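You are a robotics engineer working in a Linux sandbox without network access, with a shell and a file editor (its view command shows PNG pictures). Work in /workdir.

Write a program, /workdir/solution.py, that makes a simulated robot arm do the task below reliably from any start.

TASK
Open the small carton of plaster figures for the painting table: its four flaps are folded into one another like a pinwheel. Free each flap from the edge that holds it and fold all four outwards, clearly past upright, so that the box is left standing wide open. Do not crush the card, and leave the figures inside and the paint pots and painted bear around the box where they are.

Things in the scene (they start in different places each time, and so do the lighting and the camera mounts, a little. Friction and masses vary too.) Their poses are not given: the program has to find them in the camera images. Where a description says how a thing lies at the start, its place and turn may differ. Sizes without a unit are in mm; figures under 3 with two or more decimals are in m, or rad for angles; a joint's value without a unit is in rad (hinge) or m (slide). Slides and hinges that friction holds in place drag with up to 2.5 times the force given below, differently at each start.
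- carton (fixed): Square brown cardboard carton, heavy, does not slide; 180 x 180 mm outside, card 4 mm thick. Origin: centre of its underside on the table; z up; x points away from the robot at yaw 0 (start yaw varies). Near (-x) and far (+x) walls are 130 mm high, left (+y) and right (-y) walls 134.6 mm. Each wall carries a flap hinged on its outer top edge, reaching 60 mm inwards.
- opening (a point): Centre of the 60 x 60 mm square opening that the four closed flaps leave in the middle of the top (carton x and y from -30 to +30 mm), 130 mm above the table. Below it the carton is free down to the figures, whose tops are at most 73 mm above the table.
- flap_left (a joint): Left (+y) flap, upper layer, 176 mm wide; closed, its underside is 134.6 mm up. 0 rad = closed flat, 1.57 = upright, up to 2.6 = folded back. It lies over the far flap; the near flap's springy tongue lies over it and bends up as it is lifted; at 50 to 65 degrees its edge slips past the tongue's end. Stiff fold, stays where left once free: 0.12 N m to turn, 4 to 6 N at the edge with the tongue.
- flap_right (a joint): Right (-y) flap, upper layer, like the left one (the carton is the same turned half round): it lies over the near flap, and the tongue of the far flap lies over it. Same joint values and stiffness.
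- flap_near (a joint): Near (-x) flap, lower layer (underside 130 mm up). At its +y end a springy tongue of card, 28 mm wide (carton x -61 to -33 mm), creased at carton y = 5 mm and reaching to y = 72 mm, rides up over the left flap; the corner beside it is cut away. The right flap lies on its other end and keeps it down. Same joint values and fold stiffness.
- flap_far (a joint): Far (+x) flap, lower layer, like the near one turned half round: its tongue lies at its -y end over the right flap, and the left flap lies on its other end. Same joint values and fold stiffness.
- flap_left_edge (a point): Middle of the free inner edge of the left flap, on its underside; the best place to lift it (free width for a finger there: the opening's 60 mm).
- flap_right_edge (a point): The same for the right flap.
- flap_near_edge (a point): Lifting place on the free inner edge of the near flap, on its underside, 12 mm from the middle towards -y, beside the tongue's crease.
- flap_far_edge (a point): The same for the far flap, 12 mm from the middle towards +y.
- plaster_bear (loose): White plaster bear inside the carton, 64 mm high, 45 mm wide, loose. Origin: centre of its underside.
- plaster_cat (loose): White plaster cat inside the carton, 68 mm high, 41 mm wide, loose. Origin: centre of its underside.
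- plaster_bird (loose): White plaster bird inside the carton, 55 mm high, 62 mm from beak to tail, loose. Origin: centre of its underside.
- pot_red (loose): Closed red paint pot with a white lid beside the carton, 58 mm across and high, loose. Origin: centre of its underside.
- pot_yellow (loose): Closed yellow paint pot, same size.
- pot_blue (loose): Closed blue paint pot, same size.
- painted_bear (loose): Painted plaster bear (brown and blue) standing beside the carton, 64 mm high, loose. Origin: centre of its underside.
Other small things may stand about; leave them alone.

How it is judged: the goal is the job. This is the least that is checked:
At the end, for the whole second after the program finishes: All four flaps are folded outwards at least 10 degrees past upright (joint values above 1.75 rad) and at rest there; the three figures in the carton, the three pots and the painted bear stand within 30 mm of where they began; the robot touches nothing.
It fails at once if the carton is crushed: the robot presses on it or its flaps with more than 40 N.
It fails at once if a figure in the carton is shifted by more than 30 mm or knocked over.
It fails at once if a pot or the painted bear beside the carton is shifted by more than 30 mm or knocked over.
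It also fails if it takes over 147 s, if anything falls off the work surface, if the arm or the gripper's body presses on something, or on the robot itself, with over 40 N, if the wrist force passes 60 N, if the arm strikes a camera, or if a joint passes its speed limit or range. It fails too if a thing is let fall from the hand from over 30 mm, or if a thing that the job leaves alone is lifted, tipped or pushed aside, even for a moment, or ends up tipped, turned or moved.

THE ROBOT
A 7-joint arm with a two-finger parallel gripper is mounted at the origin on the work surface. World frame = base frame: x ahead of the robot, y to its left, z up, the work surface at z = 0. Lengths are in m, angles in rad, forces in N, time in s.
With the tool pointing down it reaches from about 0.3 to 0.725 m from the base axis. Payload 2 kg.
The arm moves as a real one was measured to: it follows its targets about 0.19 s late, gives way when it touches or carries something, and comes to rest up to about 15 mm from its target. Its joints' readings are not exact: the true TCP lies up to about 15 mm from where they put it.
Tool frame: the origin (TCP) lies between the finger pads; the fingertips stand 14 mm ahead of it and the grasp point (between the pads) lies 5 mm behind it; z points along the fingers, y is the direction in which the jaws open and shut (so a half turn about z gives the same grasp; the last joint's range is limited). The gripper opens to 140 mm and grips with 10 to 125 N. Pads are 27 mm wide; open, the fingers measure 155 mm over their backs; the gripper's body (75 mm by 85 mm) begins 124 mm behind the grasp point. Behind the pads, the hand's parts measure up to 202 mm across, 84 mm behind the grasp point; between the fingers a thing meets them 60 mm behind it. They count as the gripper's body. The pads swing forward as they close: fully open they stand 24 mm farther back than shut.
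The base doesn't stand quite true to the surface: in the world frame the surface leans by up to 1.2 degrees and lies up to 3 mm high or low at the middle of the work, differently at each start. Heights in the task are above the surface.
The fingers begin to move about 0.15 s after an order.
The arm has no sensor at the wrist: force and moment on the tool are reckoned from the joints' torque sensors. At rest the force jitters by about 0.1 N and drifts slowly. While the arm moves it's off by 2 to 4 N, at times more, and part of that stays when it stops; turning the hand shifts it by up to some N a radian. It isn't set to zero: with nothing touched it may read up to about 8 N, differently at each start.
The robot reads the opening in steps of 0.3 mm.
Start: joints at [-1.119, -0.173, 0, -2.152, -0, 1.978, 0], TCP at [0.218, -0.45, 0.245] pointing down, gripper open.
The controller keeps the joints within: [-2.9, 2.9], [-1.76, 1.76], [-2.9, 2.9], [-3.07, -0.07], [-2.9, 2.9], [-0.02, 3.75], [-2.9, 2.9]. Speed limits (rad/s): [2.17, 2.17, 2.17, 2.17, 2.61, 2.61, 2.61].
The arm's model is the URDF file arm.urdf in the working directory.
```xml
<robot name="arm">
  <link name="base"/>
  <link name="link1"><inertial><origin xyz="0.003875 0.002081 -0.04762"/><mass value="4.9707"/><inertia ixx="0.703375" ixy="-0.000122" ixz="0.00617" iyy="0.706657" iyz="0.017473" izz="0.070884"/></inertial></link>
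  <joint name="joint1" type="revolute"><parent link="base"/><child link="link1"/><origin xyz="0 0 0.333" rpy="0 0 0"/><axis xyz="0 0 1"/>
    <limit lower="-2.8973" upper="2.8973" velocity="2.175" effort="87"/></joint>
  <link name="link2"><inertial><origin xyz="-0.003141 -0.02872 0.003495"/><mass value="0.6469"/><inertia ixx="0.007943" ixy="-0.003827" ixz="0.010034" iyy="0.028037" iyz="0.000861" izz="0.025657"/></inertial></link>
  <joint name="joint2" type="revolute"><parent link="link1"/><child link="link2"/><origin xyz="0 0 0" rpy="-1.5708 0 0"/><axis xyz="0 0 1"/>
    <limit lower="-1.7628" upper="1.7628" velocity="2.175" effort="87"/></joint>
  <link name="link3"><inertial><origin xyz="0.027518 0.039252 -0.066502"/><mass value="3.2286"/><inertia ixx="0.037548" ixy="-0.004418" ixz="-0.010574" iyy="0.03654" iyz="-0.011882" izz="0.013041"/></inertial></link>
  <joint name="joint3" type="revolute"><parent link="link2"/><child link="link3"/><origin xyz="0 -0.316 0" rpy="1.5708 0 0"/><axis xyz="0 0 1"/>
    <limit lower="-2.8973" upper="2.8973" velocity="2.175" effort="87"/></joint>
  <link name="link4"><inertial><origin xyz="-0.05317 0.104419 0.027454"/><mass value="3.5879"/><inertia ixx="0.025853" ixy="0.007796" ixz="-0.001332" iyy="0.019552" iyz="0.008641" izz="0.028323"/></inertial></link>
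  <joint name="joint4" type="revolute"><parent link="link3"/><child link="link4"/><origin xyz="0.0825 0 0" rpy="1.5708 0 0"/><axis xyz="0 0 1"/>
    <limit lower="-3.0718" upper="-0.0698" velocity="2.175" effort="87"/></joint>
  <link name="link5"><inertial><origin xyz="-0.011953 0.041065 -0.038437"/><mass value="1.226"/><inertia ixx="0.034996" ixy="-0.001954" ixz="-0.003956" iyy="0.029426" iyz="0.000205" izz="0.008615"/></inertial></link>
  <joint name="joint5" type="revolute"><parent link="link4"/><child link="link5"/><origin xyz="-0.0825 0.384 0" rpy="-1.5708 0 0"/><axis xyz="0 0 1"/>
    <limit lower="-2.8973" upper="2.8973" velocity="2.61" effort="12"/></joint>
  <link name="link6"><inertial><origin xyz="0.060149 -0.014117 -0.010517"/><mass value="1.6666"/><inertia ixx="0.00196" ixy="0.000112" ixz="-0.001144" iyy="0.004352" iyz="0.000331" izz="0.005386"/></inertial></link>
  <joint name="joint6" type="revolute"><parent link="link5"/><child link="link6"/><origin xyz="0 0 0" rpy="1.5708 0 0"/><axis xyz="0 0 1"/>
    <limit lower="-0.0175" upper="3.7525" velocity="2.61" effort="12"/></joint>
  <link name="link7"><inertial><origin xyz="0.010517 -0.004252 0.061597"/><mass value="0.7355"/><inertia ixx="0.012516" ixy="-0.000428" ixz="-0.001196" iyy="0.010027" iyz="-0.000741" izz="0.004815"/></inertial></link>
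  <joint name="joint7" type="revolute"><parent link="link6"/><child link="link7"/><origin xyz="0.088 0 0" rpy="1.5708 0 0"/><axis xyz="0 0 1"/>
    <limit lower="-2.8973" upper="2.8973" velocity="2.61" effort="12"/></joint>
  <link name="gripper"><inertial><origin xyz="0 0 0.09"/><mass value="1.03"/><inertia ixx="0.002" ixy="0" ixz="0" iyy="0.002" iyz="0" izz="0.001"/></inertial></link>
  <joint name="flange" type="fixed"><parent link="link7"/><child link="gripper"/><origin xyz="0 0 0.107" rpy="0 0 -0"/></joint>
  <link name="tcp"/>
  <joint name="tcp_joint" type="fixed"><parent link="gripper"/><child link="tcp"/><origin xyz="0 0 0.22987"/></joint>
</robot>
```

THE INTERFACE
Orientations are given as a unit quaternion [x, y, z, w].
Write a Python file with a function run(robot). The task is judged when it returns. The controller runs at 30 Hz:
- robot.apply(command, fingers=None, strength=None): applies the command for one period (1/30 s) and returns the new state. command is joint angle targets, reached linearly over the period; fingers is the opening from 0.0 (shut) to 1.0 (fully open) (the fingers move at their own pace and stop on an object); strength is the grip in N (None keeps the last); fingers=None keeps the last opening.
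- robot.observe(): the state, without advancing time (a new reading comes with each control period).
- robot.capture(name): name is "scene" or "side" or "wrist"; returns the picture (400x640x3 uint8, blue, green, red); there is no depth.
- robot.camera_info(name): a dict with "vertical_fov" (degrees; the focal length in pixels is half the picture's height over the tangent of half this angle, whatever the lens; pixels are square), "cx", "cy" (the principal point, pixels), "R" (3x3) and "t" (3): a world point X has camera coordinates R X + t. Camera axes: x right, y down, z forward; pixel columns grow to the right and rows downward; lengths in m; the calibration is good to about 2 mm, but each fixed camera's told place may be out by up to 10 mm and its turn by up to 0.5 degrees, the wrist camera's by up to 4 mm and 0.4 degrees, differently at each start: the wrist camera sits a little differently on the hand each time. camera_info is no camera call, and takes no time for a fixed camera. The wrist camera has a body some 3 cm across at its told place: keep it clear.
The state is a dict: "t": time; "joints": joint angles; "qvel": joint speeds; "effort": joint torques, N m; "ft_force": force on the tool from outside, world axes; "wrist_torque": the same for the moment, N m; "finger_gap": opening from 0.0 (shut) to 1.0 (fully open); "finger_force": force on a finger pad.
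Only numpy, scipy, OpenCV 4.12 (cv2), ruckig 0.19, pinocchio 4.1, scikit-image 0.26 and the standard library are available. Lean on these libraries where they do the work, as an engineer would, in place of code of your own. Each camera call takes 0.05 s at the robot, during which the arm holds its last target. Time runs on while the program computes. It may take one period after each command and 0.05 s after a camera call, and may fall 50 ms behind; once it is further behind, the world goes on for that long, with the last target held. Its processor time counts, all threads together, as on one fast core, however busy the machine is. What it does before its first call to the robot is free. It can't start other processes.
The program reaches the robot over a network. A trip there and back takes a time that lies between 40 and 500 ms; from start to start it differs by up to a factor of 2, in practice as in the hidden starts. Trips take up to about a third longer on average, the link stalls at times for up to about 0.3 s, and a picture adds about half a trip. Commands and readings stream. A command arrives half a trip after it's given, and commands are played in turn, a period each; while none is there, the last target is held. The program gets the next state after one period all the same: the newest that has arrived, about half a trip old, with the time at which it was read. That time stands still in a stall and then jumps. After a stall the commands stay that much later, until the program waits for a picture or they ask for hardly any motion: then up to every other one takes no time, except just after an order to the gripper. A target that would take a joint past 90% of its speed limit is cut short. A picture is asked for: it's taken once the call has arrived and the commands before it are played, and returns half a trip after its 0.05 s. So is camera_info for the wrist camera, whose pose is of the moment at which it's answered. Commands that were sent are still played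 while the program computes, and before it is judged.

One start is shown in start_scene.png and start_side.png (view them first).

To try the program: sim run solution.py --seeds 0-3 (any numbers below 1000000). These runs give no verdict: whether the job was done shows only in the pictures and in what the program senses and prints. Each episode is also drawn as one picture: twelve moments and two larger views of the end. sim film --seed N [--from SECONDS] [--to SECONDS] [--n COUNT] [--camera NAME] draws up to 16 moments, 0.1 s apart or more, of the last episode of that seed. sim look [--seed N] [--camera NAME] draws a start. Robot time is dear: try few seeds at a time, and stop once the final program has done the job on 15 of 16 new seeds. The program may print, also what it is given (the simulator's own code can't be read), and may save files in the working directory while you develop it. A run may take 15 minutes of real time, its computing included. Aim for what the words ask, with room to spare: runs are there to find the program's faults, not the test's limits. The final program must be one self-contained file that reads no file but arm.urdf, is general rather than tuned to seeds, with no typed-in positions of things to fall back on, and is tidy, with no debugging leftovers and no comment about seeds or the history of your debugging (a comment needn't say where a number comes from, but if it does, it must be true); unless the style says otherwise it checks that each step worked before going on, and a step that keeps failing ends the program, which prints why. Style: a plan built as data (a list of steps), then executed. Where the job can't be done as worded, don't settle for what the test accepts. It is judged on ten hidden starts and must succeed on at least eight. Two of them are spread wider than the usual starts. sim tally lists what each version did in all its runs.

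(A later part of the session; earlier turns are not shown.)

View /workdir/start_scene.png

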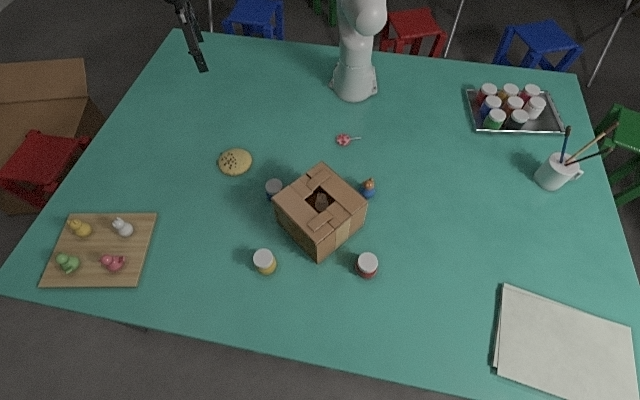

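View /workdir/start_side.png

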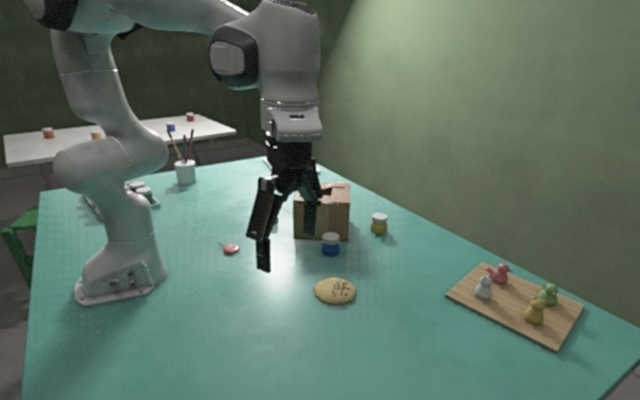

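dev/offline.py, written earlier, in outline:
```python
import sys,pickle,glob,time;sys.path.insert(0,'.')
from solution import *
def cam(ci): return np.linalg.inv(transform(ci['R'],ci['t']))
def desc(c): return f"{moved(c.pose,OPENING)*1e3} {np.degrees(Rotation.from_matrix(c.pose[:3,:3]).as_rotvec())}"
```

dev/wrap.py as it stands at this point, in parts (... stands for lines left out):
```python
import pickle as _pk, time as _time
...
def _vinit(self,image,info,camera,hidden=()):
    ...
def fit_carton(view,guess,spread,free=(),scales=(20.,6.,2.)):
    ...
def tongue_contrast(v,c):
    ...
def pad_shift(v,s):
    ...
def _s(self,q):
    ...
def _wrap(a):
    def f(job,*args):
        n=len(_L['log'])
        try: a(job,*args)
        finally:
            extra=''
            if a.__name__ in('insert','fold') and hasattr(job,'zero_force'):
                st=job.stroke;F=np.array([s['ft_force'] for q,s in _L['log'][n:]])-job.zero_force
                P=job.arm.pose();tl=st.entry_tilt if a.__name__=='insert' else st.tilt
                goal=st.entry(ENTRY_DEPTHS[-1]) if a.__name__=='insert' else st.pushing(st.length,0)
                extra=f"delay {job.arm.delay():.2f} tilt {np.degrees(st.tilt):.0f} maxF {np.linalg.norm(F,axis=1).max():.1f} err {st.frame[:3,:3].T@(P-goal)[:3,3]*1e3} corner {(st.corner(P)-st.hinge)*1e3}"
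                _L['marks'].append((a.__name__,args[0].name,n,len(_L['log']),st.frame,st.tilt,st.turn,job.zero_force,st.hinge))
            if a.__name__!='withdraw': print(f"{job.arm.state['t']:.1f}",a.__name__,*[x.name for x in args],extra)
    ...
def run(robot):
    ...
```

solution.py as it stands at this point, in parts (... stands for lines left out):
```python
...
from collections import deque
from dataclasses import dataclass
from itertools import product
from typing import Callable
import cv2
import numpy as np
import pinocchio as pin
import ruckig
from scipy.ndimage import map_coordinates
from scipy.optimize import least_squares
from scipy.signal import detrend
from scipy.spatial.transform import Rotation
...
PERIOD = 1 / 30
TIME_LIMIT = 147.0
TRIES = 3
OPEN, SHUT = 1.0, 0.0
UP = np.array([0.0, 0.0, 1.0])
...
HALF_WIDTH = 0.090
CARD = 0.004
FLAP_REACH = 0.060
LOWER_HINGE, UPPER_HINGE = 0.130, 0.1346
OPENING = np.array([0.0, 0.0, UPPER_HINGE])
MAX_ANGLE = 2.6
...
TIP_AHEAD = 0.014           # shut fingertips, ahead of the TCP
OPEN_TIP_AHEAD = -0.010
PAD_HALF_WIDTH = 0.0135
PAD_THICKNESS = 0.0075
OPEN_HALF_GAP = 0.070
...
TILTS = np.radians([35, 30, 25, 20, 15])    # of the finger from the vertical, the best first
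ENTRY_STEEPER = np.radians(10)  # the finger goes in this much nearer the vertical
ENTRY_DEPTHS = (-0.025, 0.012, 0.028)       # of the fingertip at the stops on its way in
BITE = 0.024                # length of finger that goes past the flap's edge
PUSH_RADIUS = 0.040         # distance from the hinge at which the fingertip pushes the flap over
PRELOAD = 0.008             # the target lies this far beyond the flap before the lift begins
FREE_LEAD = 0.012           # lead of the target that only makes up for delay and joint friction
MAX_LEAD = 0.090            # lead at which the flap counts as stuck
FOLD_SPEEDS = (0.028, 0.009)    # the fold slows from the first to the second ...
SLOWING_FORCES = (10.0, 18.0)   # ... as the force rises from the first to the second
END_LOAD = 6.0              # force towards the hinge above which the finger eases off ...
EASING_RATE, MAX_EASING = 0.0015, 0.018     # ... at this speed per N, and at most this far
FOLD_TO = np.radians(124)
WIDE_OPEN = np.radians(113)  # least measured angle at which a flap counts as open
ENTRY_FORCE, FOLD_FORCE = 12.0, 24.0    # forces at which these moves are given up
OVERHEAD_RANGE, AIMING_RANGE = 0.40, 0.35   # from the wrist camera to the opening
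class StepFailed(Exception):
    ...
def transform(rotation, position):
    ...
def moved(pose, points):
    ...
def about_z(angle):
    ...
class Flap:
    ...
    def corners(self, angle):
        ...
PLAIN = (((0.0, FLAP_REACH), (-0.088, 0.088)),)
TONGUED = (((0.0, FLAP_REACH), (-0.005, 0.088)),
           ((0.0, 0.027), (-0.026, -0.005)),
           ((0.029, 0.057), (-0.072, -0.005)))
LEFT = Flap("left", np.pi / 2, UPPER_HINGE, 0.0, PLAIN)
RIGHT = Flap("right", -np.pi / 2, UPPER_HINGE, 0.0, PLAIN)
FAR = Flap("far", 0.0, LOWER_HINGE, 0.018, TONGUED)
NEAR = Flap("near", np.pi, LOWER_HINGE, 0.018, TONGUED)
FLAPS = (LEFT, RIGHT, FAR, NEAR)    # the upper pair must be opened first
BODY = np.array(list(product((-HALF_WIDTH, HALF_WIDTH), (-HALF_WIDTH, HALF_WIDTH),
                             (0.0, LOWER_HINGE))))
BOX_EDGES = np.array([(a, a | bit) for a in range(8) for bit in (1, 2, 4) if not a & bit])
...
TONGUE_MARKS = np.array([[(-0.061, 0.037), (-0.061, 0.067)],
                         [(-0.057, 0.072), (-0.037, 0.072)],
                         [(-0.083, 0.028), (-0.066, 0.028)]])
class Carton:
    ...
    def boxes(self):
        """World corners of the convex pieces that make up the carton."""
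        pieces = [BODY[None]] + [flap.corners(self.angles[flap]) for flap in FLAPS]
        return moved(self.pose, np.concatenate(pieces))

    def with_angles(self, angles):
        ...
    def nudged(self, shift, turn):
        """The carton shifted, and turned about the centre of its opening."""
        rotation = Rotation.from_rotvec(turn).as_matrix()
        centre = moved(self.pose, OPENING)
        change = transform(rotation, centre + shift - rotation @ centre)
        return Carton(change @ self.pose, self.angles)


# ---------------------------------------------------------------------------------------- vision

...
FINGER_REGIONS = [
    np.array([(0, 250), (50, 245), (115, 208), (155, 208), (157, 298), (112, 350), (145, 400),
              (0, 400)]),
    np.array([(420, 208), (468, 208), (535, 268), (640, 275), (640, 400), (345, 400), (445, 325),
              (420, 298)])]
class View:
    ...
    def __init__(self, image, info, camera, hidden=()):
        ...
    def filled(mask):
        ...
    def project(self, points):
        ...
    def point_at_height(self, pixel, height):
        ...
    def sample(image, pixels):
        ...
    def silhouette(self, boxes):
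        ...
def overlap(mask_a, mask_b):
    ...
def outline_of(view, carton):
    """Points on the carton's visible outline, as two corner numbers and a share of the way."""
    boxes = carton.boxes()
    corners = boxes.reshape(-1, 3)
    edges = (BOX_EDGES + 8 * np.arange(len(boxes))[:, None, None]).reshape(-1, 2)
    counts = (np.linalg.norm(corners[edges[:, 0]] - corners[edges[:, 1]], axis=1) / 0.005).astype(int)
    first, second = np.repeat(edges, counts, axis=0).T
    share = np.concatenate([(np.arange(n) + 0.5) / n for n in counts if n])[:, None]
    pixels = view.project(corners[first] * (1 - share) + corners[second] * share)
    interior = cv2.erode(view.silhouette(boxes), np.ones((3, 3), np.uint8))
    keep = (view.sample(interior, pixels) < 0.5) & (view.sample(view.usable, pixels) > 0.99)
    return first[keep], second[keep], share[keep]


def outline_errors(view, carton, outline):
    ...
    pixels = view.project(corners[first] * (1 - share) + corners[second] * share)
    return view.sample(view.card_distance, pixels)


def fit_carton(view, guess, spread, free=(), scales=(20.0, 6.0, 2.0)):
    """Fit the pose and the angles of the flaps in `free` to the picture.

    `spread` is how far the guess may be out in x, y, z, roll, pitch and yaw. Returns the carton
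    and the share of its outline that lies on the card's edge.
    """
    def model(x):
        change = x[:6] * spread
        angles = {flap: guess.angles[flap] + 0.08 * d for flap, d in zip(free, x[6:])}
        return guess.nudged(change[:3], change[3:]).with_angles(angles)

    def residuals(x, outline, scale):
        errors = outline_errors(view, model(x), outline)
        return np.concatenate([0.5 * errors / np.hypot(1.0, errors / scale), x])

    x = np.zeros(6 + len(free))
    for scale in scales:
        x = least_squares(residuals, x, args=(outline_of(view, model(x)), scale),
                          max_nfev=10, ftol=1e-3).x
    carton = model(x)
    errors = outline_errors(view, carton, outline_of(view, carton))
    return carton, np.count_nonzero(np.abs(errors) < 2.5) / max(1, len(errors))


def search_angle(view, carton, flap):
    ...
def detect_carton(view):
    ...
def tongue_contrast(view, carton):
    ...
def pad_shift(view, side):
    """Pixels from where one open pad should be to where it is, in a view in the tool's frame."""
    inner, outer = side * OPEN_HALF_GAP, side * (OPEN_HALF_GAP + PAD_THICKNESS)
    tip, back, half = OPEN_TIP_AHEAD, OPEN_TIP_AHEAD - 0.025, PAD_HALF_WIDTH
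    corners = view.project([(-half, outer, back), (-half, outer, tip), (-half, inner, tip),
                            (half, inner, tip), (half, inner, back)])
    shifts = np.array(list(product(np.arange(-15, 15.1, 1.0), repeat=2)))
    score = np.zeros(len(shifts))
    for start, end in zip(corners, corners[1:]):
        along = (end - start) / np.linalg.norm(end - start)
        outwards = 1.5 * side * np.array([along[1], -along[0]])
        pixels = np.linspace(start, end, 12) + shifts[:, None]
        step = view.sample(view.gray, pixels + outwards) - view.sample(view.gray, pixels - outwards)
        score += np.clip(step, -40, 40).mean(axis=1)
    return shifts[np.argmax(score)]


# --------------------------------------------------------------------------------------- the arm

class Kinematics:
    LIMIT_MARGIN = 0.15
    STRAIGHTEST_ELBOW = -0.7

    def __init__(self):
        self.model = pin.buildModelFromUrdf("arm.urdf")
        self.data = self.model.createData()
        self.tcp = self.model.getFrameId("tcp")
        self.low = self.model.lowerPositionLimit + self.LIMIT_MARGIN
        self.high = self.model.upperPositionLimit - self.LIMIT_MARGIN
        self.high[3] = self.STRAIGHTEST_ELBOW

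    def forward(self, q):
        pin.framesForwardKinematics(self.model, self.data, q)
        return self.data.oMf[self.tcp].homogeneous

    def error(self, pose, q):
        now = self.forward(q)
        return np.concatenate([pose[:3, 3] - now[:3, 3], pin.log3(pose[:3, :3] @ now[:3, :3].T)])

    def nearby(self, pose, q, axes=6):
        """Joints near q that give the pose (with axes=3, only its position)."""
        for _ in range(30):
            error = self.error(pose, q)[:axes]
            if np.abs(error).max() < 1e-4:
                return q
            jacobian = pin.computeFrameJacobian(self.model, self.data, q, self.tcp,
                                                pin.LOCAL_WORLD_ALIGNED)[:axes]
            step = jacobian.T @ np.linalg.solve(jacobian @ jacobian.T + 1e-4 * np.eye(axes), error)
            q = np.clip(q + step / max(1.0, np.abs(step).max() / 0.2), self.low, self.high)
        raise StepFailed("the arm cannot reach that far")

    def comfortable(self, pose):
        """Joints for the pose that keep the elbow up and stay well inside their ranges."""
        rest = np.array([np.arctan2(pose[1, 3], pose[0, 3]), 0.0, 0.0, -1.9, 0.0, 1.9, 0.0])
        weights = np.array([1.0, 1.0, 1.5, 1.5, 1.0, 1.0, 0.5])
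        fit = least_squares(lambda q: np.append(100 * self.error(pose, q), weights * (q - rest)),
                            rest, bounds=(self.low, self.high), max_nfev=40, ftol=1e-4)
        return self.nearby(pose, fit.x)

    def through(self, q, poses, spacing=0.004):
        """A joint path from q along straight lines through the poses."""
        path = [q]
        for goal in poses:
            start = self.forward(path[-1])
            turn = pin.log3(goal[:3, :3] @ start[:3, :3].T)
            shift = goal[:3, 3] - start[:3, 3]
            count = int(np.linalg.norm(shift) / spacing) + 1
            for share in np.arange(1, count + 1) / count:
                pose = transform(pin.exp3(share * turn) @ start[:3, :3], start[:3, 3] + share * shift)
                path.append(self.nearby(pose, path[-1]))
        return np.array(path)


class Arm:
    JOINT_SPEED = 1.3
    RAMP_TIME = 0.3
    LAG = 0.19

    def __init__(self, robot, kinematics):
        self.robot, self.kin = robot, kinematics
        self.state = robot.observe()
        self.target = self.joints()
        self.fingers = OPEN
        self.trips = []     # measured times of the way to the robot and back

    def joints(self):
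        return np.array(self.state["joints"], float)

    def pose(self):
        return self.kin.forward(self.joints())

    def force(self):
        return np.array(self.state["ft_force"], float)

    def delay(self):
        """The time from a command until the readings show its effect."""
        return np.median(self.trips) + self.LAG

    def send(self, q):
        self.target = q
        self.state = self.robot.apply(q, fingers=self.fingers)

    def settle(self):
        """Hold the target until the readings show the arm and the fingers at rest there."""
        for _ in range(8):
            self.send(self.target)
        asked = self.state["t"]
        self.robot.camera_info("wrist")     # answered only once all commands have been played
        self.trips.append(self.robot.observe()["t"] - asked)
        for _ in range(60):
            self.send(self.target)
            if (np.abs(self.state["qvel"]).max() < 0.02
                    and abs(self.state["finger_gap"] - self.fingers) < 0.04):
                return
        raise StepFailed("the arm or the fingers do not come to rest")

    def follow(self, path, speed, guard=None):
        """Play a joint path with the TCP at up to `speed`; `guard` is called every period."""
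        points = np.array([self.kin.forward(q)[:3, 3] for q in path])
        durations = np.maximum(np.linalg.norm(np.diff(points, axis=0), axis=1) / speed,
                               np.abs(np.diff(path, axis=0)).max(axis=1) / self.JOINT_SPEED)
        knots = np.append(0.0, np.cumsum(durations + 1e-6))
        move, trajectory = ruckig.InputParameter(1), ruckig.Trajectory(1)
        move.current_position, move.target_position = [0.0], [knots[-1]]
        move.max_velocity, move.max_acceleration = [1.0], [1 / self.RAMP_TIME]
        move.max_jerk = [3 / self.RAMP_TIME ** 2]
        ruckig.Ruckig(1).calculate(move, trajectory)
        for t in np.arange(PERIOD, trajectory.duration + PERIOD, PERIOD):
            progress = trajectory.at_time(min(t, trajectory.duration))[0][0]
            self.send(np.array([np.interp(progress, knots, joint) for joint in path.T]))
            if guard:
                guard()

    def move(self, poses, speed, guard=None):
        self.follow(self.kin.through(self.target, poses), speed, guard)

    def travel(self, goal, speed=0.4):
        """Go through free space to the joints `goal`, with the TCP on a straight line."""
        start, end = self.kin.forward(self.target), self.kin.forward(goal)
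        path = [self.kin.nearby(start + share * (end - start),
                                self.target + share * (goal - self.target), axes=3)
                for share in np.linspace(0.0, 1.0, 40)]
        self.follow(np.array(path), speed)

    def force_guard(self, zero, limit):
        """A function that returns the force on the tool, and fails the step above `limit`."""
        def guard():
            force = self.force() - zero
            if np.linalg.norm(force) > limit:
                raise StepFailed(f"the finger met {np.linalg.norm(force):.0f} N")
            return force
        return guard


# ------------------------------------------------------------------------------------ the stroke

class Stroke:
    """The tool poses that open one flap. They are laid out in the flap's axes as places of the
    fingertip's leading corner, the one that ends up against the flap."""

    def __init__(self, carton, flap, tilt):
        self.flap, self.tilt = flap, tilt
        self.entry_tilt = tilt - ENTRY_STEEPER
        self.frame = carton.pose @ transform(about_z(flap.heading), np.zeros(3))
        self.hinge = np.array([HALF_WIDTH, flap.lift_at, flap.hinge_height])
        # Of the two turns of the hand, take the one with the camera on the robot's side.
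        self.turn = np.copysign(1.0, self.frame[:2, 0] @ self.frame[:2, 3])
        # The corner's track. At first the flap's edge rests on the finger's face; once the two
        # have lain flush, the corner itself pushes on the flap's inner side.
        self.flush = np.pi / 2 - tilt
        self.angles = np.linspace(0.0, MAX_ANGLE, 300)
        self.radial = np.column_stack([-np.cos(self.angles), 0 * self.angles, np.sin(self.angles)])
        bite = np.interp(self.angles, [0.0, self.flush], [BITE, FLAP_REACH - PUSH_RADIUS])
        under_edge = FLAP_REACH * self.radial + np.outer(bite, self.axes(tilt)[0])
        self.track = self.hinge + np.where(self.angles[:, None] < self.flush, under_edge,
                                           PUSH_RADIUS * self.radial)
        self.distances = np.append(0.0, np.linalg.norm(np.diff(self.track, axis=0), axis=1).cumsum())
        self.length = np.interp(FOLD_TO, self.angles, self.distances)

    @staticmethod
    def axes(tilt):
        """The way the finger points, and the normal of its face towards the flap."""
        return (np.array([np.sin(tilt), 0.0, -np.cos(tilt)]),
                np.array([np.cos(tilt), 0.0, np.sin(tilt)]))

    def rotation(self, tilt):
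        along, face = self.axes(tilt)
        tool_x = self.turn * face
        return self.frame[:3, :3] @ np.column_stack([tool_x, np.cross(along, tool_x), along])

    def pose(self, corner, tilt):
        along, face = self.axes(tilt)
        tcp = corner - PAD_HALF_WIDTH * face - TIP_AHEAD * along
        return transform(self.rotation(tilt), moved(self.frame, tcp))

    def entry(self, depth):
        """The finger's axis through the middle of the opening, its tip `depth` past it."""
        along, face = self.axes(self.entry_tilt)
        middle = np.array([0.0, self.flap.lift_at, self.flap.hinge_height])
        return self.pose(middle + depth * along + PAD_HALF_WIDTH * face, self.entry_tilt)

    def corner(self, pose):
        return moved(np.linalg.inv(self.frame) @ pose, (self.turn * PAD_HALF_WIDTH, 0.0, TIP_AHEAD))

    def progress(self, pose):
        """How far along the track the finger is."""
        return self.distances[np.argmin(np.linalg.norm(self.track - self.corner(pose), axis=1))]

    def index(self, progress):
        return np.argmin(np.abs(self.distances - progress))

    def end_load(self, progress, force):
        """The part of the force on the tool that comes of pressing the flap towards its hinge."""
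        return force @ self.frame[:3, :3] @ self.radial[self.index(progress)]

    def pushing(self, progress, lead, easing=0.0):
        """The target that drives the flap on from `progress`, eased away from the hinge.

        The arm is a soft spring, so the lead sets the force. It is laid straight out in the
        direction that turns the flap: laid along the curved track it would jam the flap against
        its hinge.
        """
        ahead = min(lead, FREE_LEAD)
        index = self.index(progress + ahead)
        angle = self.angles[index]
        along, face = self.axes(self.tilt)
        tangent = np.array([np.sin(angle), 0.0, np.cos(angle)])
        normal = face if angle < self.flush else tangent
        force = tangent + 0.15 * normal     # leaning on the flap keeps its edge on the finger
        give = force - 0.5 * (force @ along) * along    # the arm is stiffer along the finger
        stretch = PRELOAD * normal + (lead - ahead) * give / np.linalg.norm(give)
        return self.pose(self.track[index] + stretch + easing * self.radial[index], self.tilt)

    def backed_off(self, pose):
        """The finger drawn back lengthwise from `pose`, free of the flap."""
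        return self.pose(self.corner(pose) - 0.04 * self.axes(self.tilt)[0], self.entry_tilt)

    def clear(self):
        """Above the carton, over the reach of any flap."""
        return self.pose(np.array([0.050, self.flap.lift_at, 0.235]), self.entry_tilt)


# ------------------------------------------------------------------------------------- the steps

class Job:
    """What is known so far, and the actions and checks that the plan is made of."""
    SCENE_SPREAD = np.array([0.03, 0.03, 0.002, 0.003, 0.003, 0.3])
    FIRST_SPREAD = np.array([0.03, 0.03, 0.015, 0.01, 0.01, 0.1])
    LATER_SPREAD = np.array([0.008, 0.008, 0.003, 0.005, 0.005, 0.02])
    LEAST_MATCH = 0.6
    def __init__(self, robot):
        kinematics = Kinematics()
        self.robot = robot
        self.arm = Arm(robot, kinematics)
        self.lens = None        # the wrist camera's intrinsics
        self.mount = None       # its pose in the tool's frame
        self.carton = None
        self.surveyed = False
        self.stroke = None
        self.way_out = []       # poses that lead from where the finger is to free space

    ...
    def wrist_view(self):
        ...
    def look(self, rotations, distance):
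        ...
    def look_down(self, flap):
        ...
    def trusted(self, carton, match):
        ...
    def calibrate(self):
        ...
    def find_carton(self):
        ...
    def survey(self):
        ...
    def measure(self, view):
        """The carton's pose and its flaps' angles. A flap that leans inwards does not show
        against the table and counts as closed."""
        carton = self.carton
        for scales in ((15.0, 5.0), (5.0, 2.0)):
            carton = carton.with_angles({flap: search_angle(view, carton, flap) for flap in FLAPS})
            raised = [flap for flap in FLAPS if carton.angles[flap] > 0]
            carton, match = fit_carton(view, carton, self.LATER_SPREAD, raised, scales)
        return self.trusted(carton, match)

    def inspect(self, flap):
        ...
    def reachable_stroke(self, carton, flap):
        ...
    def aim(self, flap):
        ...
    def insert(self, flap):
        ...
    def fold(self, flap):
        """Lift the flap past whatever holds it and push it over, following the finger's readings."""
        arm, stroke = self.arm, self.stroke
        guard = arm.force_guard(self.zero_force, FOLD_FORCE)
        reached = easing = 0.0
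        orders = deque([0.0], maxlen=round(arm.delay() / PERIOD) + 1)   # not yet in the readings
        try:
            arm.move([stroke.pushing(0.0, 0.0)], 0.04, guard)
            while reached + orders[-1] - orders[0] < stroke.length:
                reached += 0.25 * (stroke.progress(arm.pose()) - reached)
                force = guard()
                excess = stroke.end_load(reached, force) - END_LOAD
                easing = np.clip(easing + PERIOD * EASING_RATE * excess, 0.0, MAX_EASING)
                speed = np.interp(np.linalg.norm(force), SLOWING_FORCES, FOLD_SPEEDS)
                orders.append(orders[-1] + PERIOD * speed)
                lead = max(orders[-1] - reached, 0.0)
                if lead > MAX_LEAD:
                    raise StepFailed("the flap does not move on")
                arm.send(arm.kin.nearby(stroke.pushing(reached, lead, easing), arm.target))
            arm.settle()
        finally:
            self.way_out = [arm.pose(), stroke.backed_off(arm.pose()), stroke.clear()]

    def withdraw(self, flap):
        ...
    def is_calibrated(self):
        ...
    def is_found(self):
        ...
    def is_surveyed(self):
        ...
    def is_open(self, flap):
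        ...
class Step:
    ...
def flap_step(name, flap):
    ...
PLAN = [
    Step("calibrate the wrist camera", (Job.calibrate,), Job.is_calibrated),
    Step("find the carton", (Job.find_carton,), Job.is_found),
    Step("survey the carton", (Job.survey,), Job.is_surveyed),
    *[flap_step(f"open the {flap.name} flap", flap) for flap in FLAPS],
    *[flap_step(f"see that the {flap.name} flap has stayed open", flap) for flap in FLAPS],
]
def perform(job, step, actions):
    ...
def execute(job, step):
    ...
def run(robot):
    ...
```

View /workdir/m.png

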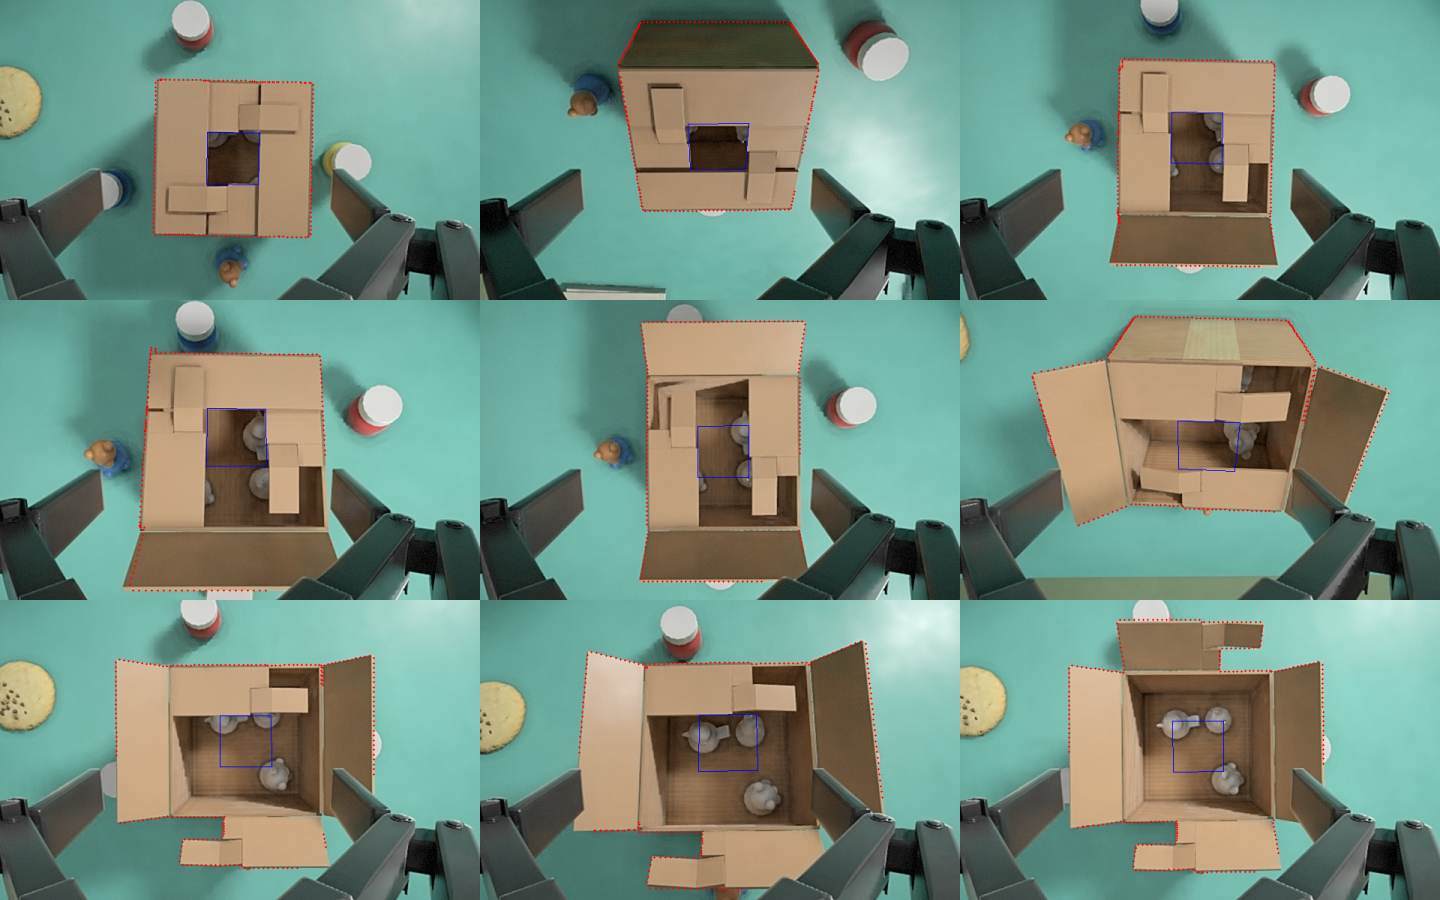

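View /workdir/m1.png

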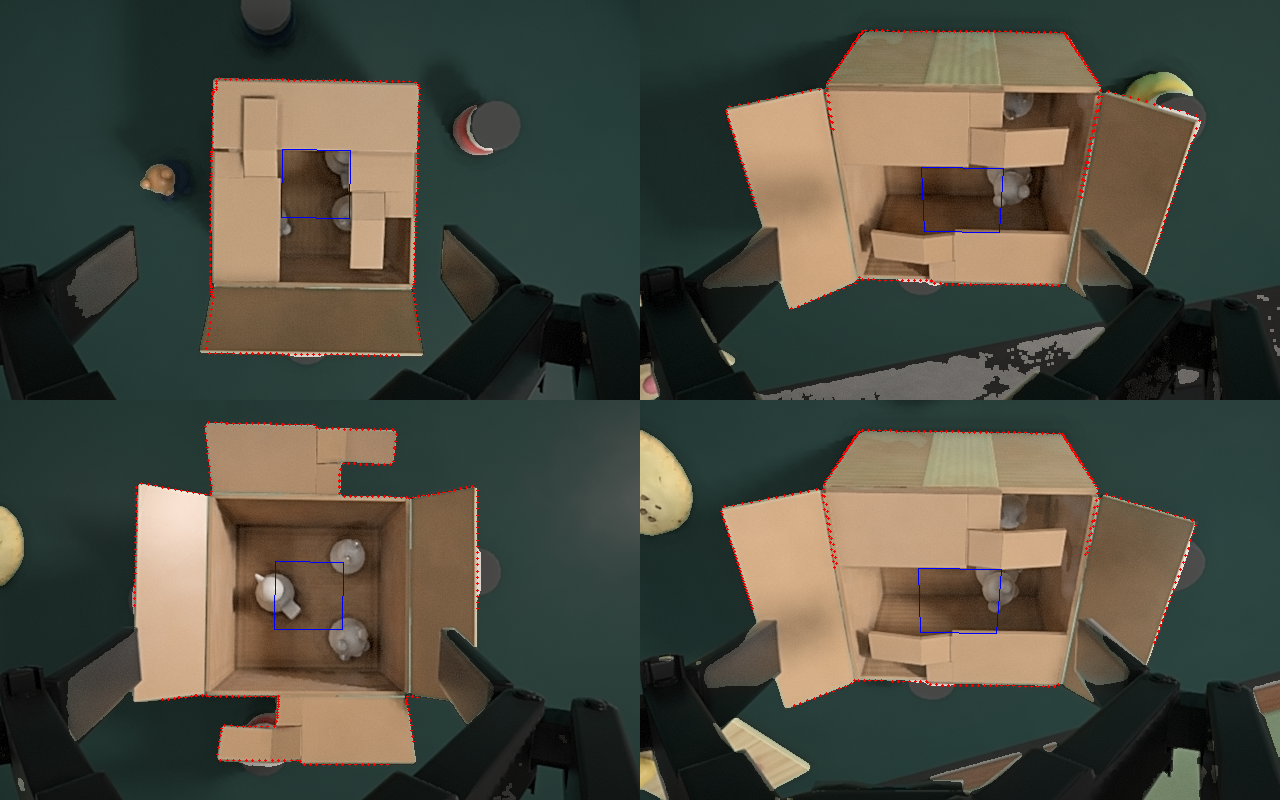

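```bash
cd /workdir; python3 - <<'E'
s=open('solution.py').read()
def rep(a,b):
    global s
    assert s.count(a)==1,a
    s=s.replace(a,b)
def between(a,b,new):
    global s
    i=s.index(a);j=s.index(b,i);s=s[:i]+new+s[j:]
between("BODY = ","BOX_EDGES",'''SPAN = (-HALF_WIDTH, HALF_WIDTH)
BODY = np.array([list(product(*box)) for box in (
    (SPAN, SPAN, (0.0, LOWER_HINGE)),
    (SPAN, (HALF_WIDTH - CARD, HALF_WIDTH), (LOWER_HINGE, UPPER_HINGE)),
    (SPAN, (-HALF_WIDTH, CARD - HALF_WIDTH), (LOWER_HINGE, UPPER_HINGE)))])
''')
rep("[BODY[None]]","[BODY]")
rep('''        return Carton(change @ self.pose, self.angles)
''','''        return Carton(change @ self.pose, self.angles)

    def levelled(self):
        return self.nudged(np.zeros(3), np.cross(self.pose[:3, 2], UP))
''')
rep('''    `spread` is how far the guess may be out in x, y, z, roll, pitch and yaw. Returns the carton
    and the share of its outline that lies on the card's edge.
    """
''','''    `spread` is how far the guess, set level, may be out in x, y, z, roll, pitch and yaw. Each of
    `scales` is a pass, in which errors much over that many pixels are ignored. Returns the carton
    and the share of its outline that lies on the card's edge.
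    """
    guess = guess.levelled()

''')
rep("LATER_SPREAD = np.array([0.008, 0.008, 0.003, 0.005, 0.005, 0.02])","LATER_SPREAD = np.array([0.008, 0.008, 0.003, 0.008, 0.008, 0.02])")
rep('''            carton = carton.with_angles({flap: search_angle(view, carton, flap) for flap in FLAPS})
''','''            carton = carton.with_angles({flap: search_angle(view, carton, flap)
                                         for flap in FLAPS if flap in self.handled})
''')
rep('''        self.stroke = None
''','''        self.handled = set()    # flaps that the finger has tried to fold
        self.stroke = None
        self.zero_force = None  # the force read just before the finger went in
''')
rep('''        reached = easing = 0.0
''','''        self.handled.add(flap)
        reached = easing = 0.0
''')
rep("    interior = cv2.erode(view.silhouette(boxes), np.ones((3, 3), np.uint8))\n","    solid = cv2.morphologyEx(view.silhouette(boxes), cv2.MORPH_CLOSE, np.ones((5, 5), np.uint8))\n    interior = cv2.erode(solid, np.ones((3, 3), np.uint8))\n")
open('solution.py','w').write(s)
w=open('dev/wrap.py').read().replace("hasattr(job,'zero_force')","job.zero_force is not None");open('dev/wrap.py','w').write(w)
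E
cat > dev/fault.py <<'E'

TILTS=TILTS[3:]
_n=[0]
_rs=Job.reachable_stroke
def _r(self,carton,flap):
    _n[0]+=1
    if _n[0]==2: carton=carton.nudged(carton.pose[:3,1]*0.028,np.zeros(3))
    return _rs(self,carton,flap)
Job.reachable_stroke=_r
E
cat solution.py dev/wrap.py dev/fault.py > dev/try.py; sim run dev/try.py --seeds 6 > out.txt; cat out.txt
cat > dev/depth.py <<'E'
import sys;sys.path.insert(0,'dev')
from offline import *
for f in sys.argv[1:]:
    L=pickle.load(open(f,'rb'));z=[]
    for m in L['marks']:
        P=np.array([moved(np.linalg.inv(m[4])@kin.forward(np.array(s['joints'])),(-m[6]*.0135,0,.014)) for q,s in L['log'][m[2]:m[3]]]);z.append(P[:,2].min())
    Q=np.array([s['joints'] for q,s in L['log']])
    print(f,'lowest tip %.0f'%(min(z)*1e3),'limit margin %.2f'%min((Q-kin.model.lowerPositionLimit).min(),(kin.model.upperPositionLimit-Q).min()))
E
python3 dev/depth.py data/run_*.pkl
```

```text
seed 6: ran (94.92 s, 0.31 s of it while the program computed)
  peaks (forces smoothed over 0.04 s; joint_speed as a share of its limit): {'wrist_N': 11.1, 'joint_speed': 0.54}
  printed:
         pad [-3.  7.]
         pad [6. 6.]
    0.0 calibrate 
         fit [520.3  17.3 134.9] [ 0.  -0.  -4.6] [0. 0. 0. 0.] 0.97
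    0.0 find_carton 
         fit [533.5   4.6 141.5] [-0.4 -0.3 -5.5] [0. 0. 0. 0.] 1.0
         contrast 3.37
         contrast 0.04
         fit [533.5   4.6 141.4] [-0.2 -0.2 -5.5] [0. 0. 0. 0.] 1.0
    5.3 survey 
         fit [533.1   3.8 140.2] [-0.4 -0.2 -5.8] [0. 0. 0. 0.] 1.0
    8.6 aim left 
    13.5 insert left delay 0.60 tilt 20 maxF 13.3 err [-7.7  0.7 30.2] corner [-79.7   1.1   4.8]
    Trouble while trying to open the left flap: the finger stopped 15 mm from its place.
         fit [535.9   7.  143.2] [-0.  -0.2 -5.3] [0. 0. 0. 0.] 1.0
    17.2 inspect left 
         fit [533.2   3.8 140.1] [-0.4 -0.1 -5.8] [0. 0. 0. 0.] 1.0
    19.5 aim left 
    25.7 insert left delay 0.60 tilt 20 maxF 3.9 err [0.2 0.  0.3] corner [-71.9   0.2 -25.2]
    32.3 fold left delay 0.60 tilt 20 maxF 15.4 err [-3.2 -3.4  3.2] corner [25.8 -3.4 31.8]
         fit [536.1   7.4 143.4] [-0.2 -0.1 -5.4] [125.5   0.    0.    0. ] 0.99
    36.0 inspect left 
         fit [535.1   7.8 143. ] [-0.3 -0.2 -5.4] [125.9   0.    0.    0. ] 1.0
    37.9 aim right 
    44.1 insert right delay 0.60 tilt 20 maxF 3.5 err [-0.1 -0.3  0.5] corner [-72.1  -0.5 -25. ]
    50.3 fold right delay 0.60 tilt 20 maxF 12.0 err [-4.9  3.5  0.7] corner [23.9  3.3 28.9]
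         fit [536.    7.7 143.5] [-0.3 -0.5 -5.6] [125.7 129.4   0.    0. ] 0.96
    54.0 inspect right 
         fit [532.2   9.  144.5] [-0.4 -0.7 -5.7] [126.  129.5   0.    0. ] 0.97
    57.0 aim far 
    63.3 insert far delay 0.60 tilt 20 maxF 2.7 err [-0.3  1.9  0.3] corner [-72.3   2.2 -25.2]
    70.2 fold far delay 0.60 tilt 20 maxF 13.2 err [-1.6  1.8 -6.3] corner [27.1  1.5 21.7]
         fit [534.1   4.  143.6] [-0.1 -0.5 -6. ] [125.4 125.9 135.9   0. ] 1.0
    74.4 inspect far 
         fit [533.2   4.7 143.3] [ 0.  -0.3 -5.9] [126.  125.3 137.5   0. ] 1.0
    76.7 aim near 
    82.9 insert near delay 0.60 tilt 20 maxF 5.0 err [2.9 3.8 4.1] corner [-68.8   4.  -21. ]
    89.4 fold near delay 0.60 tilt 20 maxF 10.0 err [-1.8  5.6  0.8] corner [27.1  5.8 29.1]
         fit [533.9   4.4 143.9] [-0.1 -0.3 -6.1] [123.9 126.7 136.3 131.2] 0.95
    93.2 inspect near 
    The carton is open. Flap angles in degrees: left 124, right 127, far 136, near 131.
    data/run_264931773.pkl
seed 6 drawn, picture: /workdir/pics/film_14_6.png
1 run
data/run_161485636.pkl lowest tip 96 limit margin 0.55
data/run_162681343.pkl lowest tip 95 limit margin 0.55
data/run_233187366.pkl lowest tip 94 limit margin 0.64
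data/run_262539351.pkl lowest tip 96 limit margin 0.57
data/run_264931773.pkl lowest tip 94 limit margin 0.55
data/run_414035117.pkl lowest tip 95 limit margin 0.63
data/run_436107662.pkl lowest tip 94 limit margin 0.45
data/run_462255511.pkl lowest tip 95 limit margin 0.56
data/run_507474557.pkl lowest tip 93 limit margin 0.36
data/run_84390200.pkl lowest tip 95 limit margin 0.63
data/run_948937498.pkl lowest tip 94 limit margin 0.62
data/run_964392158.pkl lowest tip 96 limit margin 0.56
```

```bash
cd /workdir; sed -n '20,60p;395,720p' solution.py; awk 'length>102' solution.py; python3 -m pyflakes solution.py 2>&1 | head
```

```text
from scipy.optimize import least_squares
from scipy.signal import detrend
from scipy.spatial.transform import Rotation

cv2.setNumThreads(1)

PERIOD = 1 / 30
TIME_LIMIT = 147.0
TRIES = 3
OPEN, SHUT = 1.0, 0.0
UP = np.array([0.0, 0.0, 1.0])

# The carton
HALF_WIDTH = 0.090
CARD = 0.004
FLAP_REACH = 0.060
LOWER_HINGE, UPPER_HINGE = 0.130, 0.1346
OPENING = np.array([0.0, 0.0, UPPER_HINGE])
MAX_ANGLE = 2.6

# The hand
TIP_AHEAD = 0.014           # shut fingertips, ahead of the TCP
OPEN_TIP_AHEAD = -0.010
PAD_HALF_WIDTH = 0.0135
PAD_THICKNESS = 0.0075
OPEN_HALF_GAP = 0.070

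# The stroke that opens a flap
TILTS = np.radians([35, 30, 25, 20, 15])    # of the finger from the vertical, the best first
ENTRY_STEEPER = np.radians(10)  # the finger goes in this much nearer the vertical
ENTRY_DEPTHS = (-0.025, 0.012, 0.028)       # of the fingertip at the stops on its way in
BITE = 0.024                # length of finger that goes past the flap's edge
PUSH_RADIUS = 0.040         # distance from the hinge at which the fingertip pushes the flap over
PRELOAD = 0.008             # the target lies this far beyond the flap before the lift begins
FREE_LEAD = 0.012           # lead of the target that only makes up for delay and joint friction
MAX_LEAD = 0.090            # lead at which the flap counts as stuck
FOLD_SPEEDS = (0.028, 0.009)    # the fold slows from the first to the second ...
SLOWING_FORCES = (10.0, 18.0)   # ... as the force rises from the first to the second
END_LOAD = 6.0              # force towards the hinge above which the finger eases off ...
EASING_RATE, MAX_EASING = 0.0015, 0.018     # ... at this speed per N, and at most this far
FOLD_TO = np.radians(124)
        return np.array(self.state["ft_force"], float)

    def delay(self):
        """The time from a command until the readings show its effect."""
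        return np.median(self.trips) + self.LAG

    def send(self, q):
        self.target = q
        self.state = self.robot.apply(q, fingers=self.fingers)

    def settle(self):
        """Hold the target until the readings show the arm and the fingers at rest there."""
        for _ in range(8):
            self.send(self.target)
        asked = self.state["t"]
        self.robot.camera_info("wrist")     # answered only once all commands have been played
        self.trips.append(self.robot.observe()["t"] - asked)
        for _ in range(60):
            self.send(self.target)
            if (np.abs(self.state["qvel"]).max() < 0.02
                    and abs(self.state["finger_gap"] - self.fingers) < 0.04):
                return
        raise StepFailed("the arm or the fingers do not come to rest")

    def follow(self, path, speed, guard=None):
        """Play a joint path with the TCP at up to `speed`; `guard` is called every period."""
        points = np.array([self.kin.forward(q)[:3, 3] for q in path])
        durations = np.maximum(np.linalg.norm(np.diff(points, axis=0), axis=1) / speed,
                               np.abs(np.diff(path, axis=0)).max(axis=1) / self.JOINT_SPEED)
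        knots = np.append(0.0, np.cumsum(durations + 1e-6))
        move, trajectory = ruckig.InputParameter(1), ruckig.Trajectory(1)
        move.current_position, move.target_position = [0.0], [knots[-1]]
        move.max_velocity, move.max_acceleration = [1.0], [1 / self.RAMP_TIME]
        move.max_jerk = [3 / self.RAMP_TIME ** 2]
        ruckig.Ruckig(1).calculate(move, trajectory)
        for t in np.arange(PERIOD, trajectory.duration + PERIOD, PERIOD):
            progress = trajectory.at_time(min(t, trajectory.duration))[0][0]
            self.send(np.array([np.interp(progress, knots, joint) for joint in path.T]))
            if guard:
                guard()

    def move(self, poses, speed, guard=None):
        self.follow(self.kin.through(self.target, poses), speed, guard)

    def travel(self, goal, speed=0.4):
        """Go through free space to the joints `goal`, with the TCP on a straight line."""
        start, end = self.kin.forward(self.target), self.kin.forward(goal)
        path = [self.kin.nearby(start + share * (end - start),
                                self.target + share * (goal - self.target), axes=3)
                for share in np.linspace(0.0, 1.0, 40)]
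        self.follow(np.array(path), speed)

    def force_guard(self, zero, limit):
        """A function that returns the force on the tool, and fails the step above `limit`."""
        def guard():
            force = self.force() - zero
            if np.linalg.norm(force) > limit:
                raise StepFailed(f"the finger met {np.linalg.norm(force):.0f} N")
            return force
        return guard


# ------------------------------------------------------------------------------------ the stroke

class Stroke:
    """The tool poses that open one flap. They are laid out in the flap's axes as places of the
    fingertip's leading corner, the one that ends up against the flap."""

    def __init__(self, carton, flap, tilt):
        self.flap, self.tilt = flap, tilt
        self.entry_tilt = tilt - ENTRY_STEEPER
        self.frame = carton.pose @ transform(about_z(flap.heading), np.zeros(3))
        self.hinge = np.array([HALF_WIDTH, flap.lift_at, flap.hinge_height])
        # Of the two turns of the hand, take the one with the camera on the robot's side.
        self.turn = np.copysign(1.0, self.frame[:2, 0] @ self.frame[:2, 3])
        # The corner's track. At first the flap's edge rests on the finger's face; once the two
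        # have lain flush, the corner itself pushes on the flap's inner side.
        self.flush = np.pi / 2 - tilt
        self.angles = np.linspace(0.0, MAX_ANGLE, 300)
        self.radial = np.column_stack([-np.cos(self.angles), 0 * self.angles, np.sin(self.angles)])
        bite = np.interp(self.angles, [0.0, self.flush], [BITE, FLAP_REACH - PUSH_RADIUS])
        under_edge = FLAP_REACH * self.radial + np.outer(bite, self.axes(tilt)[0])
        self.track = self.hinge + np.where(self.angles[:, None] < self.flush, under_edge,
                                           PUSH_RADIUS * self.radial)
        self.distances = np.append(0.0, np.linalg.norm(np.diff(self.track, axis=0), axis=1).cumsum())
        self.length = np.interp(FOLD_TO, self.angles, self.distances)

    @staticmethod
    def axes(tilt):
        """The way the finger points, and the normal of its face towards the flap."""
        return (np.array([np.sin(tilt), 0.0, -np.cos(tilt)]),
                np.array([np.cos(tilt), 0.0, np.sin(tilt)]))

    def rotation(self, tilt):
        along, face = self.axes(tilt)
        tool_x = self.turn * face
        return self.frame[:3, :3] @ np.column_stack([tool_x, np.cross(along, tool_x), along])

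    def pose(self, corner, tilt):
        along, face = self.axes(tilt)
        tcp = corner - PAD_HALF_WIDTH * face - TIP_AHEAD * along
        return transform(self.rotation(tilt), moved(self.frame, tcp))

    def entry(self, depth):
        """The finger's axis through the middle of the opening, its tip `depth` past it."""
        along, face = self.axes(self.entry_tilt)
        middle = np.array([0.0, self.flap.lift_at, self.flap.hinge_height])
        return self.pose(middle + depth * along + PAD_HALF_WIDTH * face, self.entry_tilt)

    def corner(self, pose):
        return moved(np.linalg.inv(self.frame) @ pose, (self.turn * PAD_HALF_WIDTH, 0.0, TIP_AHEAD))

    def progress(self, pose):
        """How far along the track the finger is."""
        return self.distances[np.argmin(np.linalg.norm(self.track - self.corner(pose), axis=1))]

    def index(self, progress):
        return np.argmin(np.abs(self.distances - progress))

    def end_load(self, progress, force):
        """The part of the force on the tool that comes of pressing the flap towards its hinge."""
        return force @ self.frame[:3, :3] @ self.radial[self.index(progress)]

    def pushing(self, progress, lead, easing=0.0):
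        """The target that drives the flap on from `progress`, eased away from the hinge.

        The arm is a soft spring, so the lead sets the force. It is laid straight out in the
        direction that turns the flap: laid along the curved track it would jam the flap against
        its hinge.
        """
        ahead = min(lead, FREE_LEAD)
        index = self.index(progress + ahead)
        angle = self.angles[index]
        along, face = self.axes(self.tilt)
        tangent = np.array([np.sin(angle), 0.0, np.cos(angle)])
        normal = face if angle < self.flush else tangent
        force = tangent + 0.15 * normal     # leaning on the flap keeps its edge on the finger
        give = force - 0.5 * (force @ along) * along    # the arm is stiffer along the finger
        stretch = PRELOAD * normal + (lead - ahead) * give / np.linalg.norm(give)
        return self.pose(self.track[index] + stretch + easing * self.radial[index], self.tilt)

    def backed_off(self, pose):
        """The finger drawn back lengthwise from `pose`, free of the flap."""
        return self.pose(self.corner(pose) - 0.04 * self.axes(self.tilt)[0], self.entry_tilt)

    def clear(self):
        """Above the carton, over the reach of any flap."""
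        return self.pose(np.array([0.050, self.flap.lift_at, 0.235]), self.entry_tilt)


# ------------------------------------------------------------------------------------- the steps

class Job:
    """What is known so far, and the actions and checks that the plan is made of."""
    SCENE_SPREAD = np.array([0.03, 0.03, 0.002, 0.003, 0.003, 0.3])
    FIRST_SPREAD = np.array([0.03, 0.03, 0.015, 0.01, 0.01, 0.1])
    LATER_SPREAD = np.array([0.008, 0.008, 0.003, 0.008, 0.008, 0.02])
    LEAST_MATCH = 0.6

    def __init__(self, robot):
        kinematics = Kinematics()
        self.robot = robot
        self.arm = Arm(robot, kinematics)
        self.lens = None        # the wrist camera's intrinsics
        self.mount = None       # its pose in the tool's frame
        self.carton = None
        self.surveyed = False
        self.handled = set()    # flaps that the finger has tried to fold
        self.stroke = None
        self.zero_force = None  # the force read just before the finger went in
        self.way_out = []       # poses that lead from where the finger is to free space

    # Looking

    def wrist_view(self):
        self.arm.settle()
        image = self.robot.capture("wrist")
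        self.arm.send(self.arm.target)
        return View(image, self.lens, self.arm.pose() @ self.mount, FINGER_REGIONS)

    def look(self, rotations, distance):
        """A picture with the opening in its middle, from the first tool rotation within reach."""
        for rotation in rotations:
            camera = moved(self.carton.pose, OPENING) - distance * rotation @ self.mount[:3, 2]
            try:
                goal = self.arm.kin.comfortable(
                    transform(rotation, camera - rotation @ self.mount[:3, 3]))
            except StepFailed:
                continue
            self.arm.fingers = OPEN
            self.arm.travel(goal)
            return self.wrist_view()
        raise StepFailed("the arm cannot reach a place to look from")

    def look_down(self, flap):
        """A picture from straight above, with the hand turned as this flap needs it."""
        upright = Stroke(self.carton, flap, 0.0).rotation(0.0)
        plumb = Rotation.align_vectors([-UP], [upright @ self.mount[:3, 2]])[0].as_matrix()
        return self.look([plumb @ upright, upright], OVERHEAD_RANGE)

    def trusted(self, carton, match):
        if match < self.LEAST_MATCH:
            raise StepFailed(f"only {match:.0%} of the carton's outline matches the picture")
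        return carton

    def calibrate(self):
        """Correct the wrist camera's told place by where the open pads show in its picture."""
        self.lens = self.robot.camera_info("wrist")
        told = np.linalg.inv(transform(self.lens["R"], self.lens["t"]) @ self.arm.pose())
        view = View(self.robot.capture("wrist"), self.lens, told)
        shifts = np.array([pad_shift(view, side) for side in (1, -1)])
        self.mount = told
        if np.ptp(shifts, axis=0).max() > 10:
            print("The two pads disagree about the wrist camera's place; using the told one.")
            return
        depth = moved(view.world_to_camera, (0.0, 0.0, OPEN_TIP_AHEAD))[2]
        self.mount = told @ transform(np.eye(3), np.append(-shifts.mean(0) * depth / view.focal, 0))

    def find_carton(self):
        info = self.robot.camera_info("scene")
        view = View(self.robot.capture("scene"), info, np.linalg.inv(transform(info["R"], info["t"])))
        guess = detect_carton(view)
        if guess is None:
            raise StepFailed("nothing in the scene picture looks like the carton")
        self.carton = self.trusted(*fit_carton(view, guess, self.SCENE_SPREAD, scales=(4.0, 1.5)))

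    def survey(self):
        """Measure the closed carton from above and tell its upper flaps from its lower ones."""
        rise = self.arm.kin.forward(self.arm.target)
        rise[2, 3] = max(rise[2, 3], 0.30)
        self.arm.move([rise], 0.3)
        view = self.look_down(FAR)
        self.carton = self.trusted(*fit_carton(view, self.carton, self.FIRST_SPREAD,
                                               scales=(50.0, 15.0, 5.0, 2.0)))
        turned = Carton(self.carton.pose @ transform(about_z(np.pi / 2), np.zeros(3)),
                        self.carton.angles)
        contrasts = [tongue_contrast(view, carton) for carton in (self.carton, turned)]
        if max(contrasts) < 1.5 * min(contrasts):
            self.carton = turned    # so that another try looks with the hand turned otherwise
            raise StepFailed("the tongues do not show clearly")
        self.carton = self.trusted(*fit_carton(view, (self.carton, turned)[np.argmax(contrasts)],
                                               self.LATER_SPREAD, scales=(2.0,)))
        self.surveyed = True

    def measure(self, view):
        """The carton's pose and its flaps' angles. A flap that leans inwards does not show
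        against the table and counts as closed."""
        carton = self.carton
        for scales in ((15.0, 5.0), (5.0, 2.0)):
            carton = carton.with_angles({flap: search_angle(view, carton, flap)
                                         for flap in FLAPS if flap in self.handled})
            raised = [flap for flap in FLAPS if carton.angles[flap] > 0]
            carton, match = fit_carton(view, carton, self.LATER_SPREAD, raised, scales)
        return self.trusted(carton, match)

    def inspect(self, flap):
        self.carton = self.measure(self.look_down(flap))

    # Opening a flap

    def reachable_stroke(self, carton, flap):
        """The stroke with the best tilt that the arm can do from end to end."""
        for tilt in TILTS:
            stroke = Stroke(carton, flap, tilt)
            fold = [stroke.pushing(progress, lead) for lead in (0.0, 0.8 * MAX_LEAD)
                    for progress in np.linspace(0.0, stroke.length, 5)]
            poses = [stroke.entry(ENTRY_DEPTHS[-1]), *fold, stroke.clear()]
            try:
                start = self.arm.kin.comfortable(stroke.entry(ENTRY_DEPTHS[0] - 0.025))
                self.arm.kin.through(start, poses, spacing=0.03)
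            except StepFailed:
                continue
            return stroke
        raise StepFailed("the flap is out of the arm's reach")

    def aim(self, flap):
        """Measure the carton again with the arm posed much as for the stroke, because the error
        of the joints' readings changes with the pose."""
        stroke = self.reachable_stroke(self.carton, flap)
        view = self.look(map(stroke.rotation, np.linspace(stroke.entry_tilt, 0.0, 5)), AIMING_RANGE)
        raised = [each for each in FLAPS if self.carton.angles[each] > 0]
        seen = self.trusted(*fit_carton(view, self.carton, self.LATER_SPREAD, raised))
        self.stroke = self.reachable_stroke(seen, flap)

    def insert(self, flap):
        """Slide the shut finger through the opening in stages, making up for the arm's error."""
        arm, stroke = self.arm, self.stroke
        above, *inside = (stroke.entry(depth) for depth in ENTRY_DEPTHS)
        approach = stroke.entry(ENTRY_DEPTHS[0] - 0.025)
        arm.fingers = SHUT
        arm.travel(arm.kin.comfortable(approach), 0.08)
        self.way_out = [approach, stroke.clear()]
        arm.move([above], 0.06)
        arm.settle()
        self.zero_force = arm.force()
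        guard = arm.force_guard(self.zero_force, ENTRY_FORCE)
        trim = above[:3, 3] - arm.pose()[:3, 3]
        for goal in inside:
            arm.move([transform(goal[:3, :3], goal[:3, 3] + trim)], 0.05, guard)
            arm.settle()
            guard()
            miss = np.linalg.norm(goal[:3, 3] - arm.pose()[:3, 3])
            if miss > 0.012:
                raise StepFailed(f"the finger stopped {1000 * miss:.0f} mm from its place")

    def fold(self, flap):
        """Lift the flap past whatever holds it and push it over, following the finger's readings."""
        arm, stroke = self.arm, self.stroke
        guard = arm.force_guard(self.zero_force, FOLD_FORCE)
        self.handled.add(flap)
        reached = easing = 0.0
        orders = deque([0.0], maxlen=round(arm.delay() / PERIOD) + 1)   # not yet in the readings
        try:
            arm.move([stroke.pushing(0.0, 0.0)], 0.04, guard)
            while reached + orders[-1] - orders[0] < stroke.length:
                reached += 0.25 * (stroke.progress(arm.pose()) - reached)
                force = guard()
                excess = stroke.end_load(reached, force) - END_LOAD
                easing = np.clip(easing + PERIOD * EASING_RATE * excess, 0.0, MAX_EASING)
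                speed = np.interp(np.linalg.norm(force), SLOWING_FORCES, FOLD_SPEEDS)
                orders.append(orders[-1] + PERIOD * speed)
                lead = max(orders[-1] - reached, 0.0)
                if lead > MAX_LEAD:
                    raise StepFailed("the flap does not move on")
                arm.send(arm.kin.nearby(stroke.pushing(reached, lead, easing), arm.target))
            arm.settle()
```

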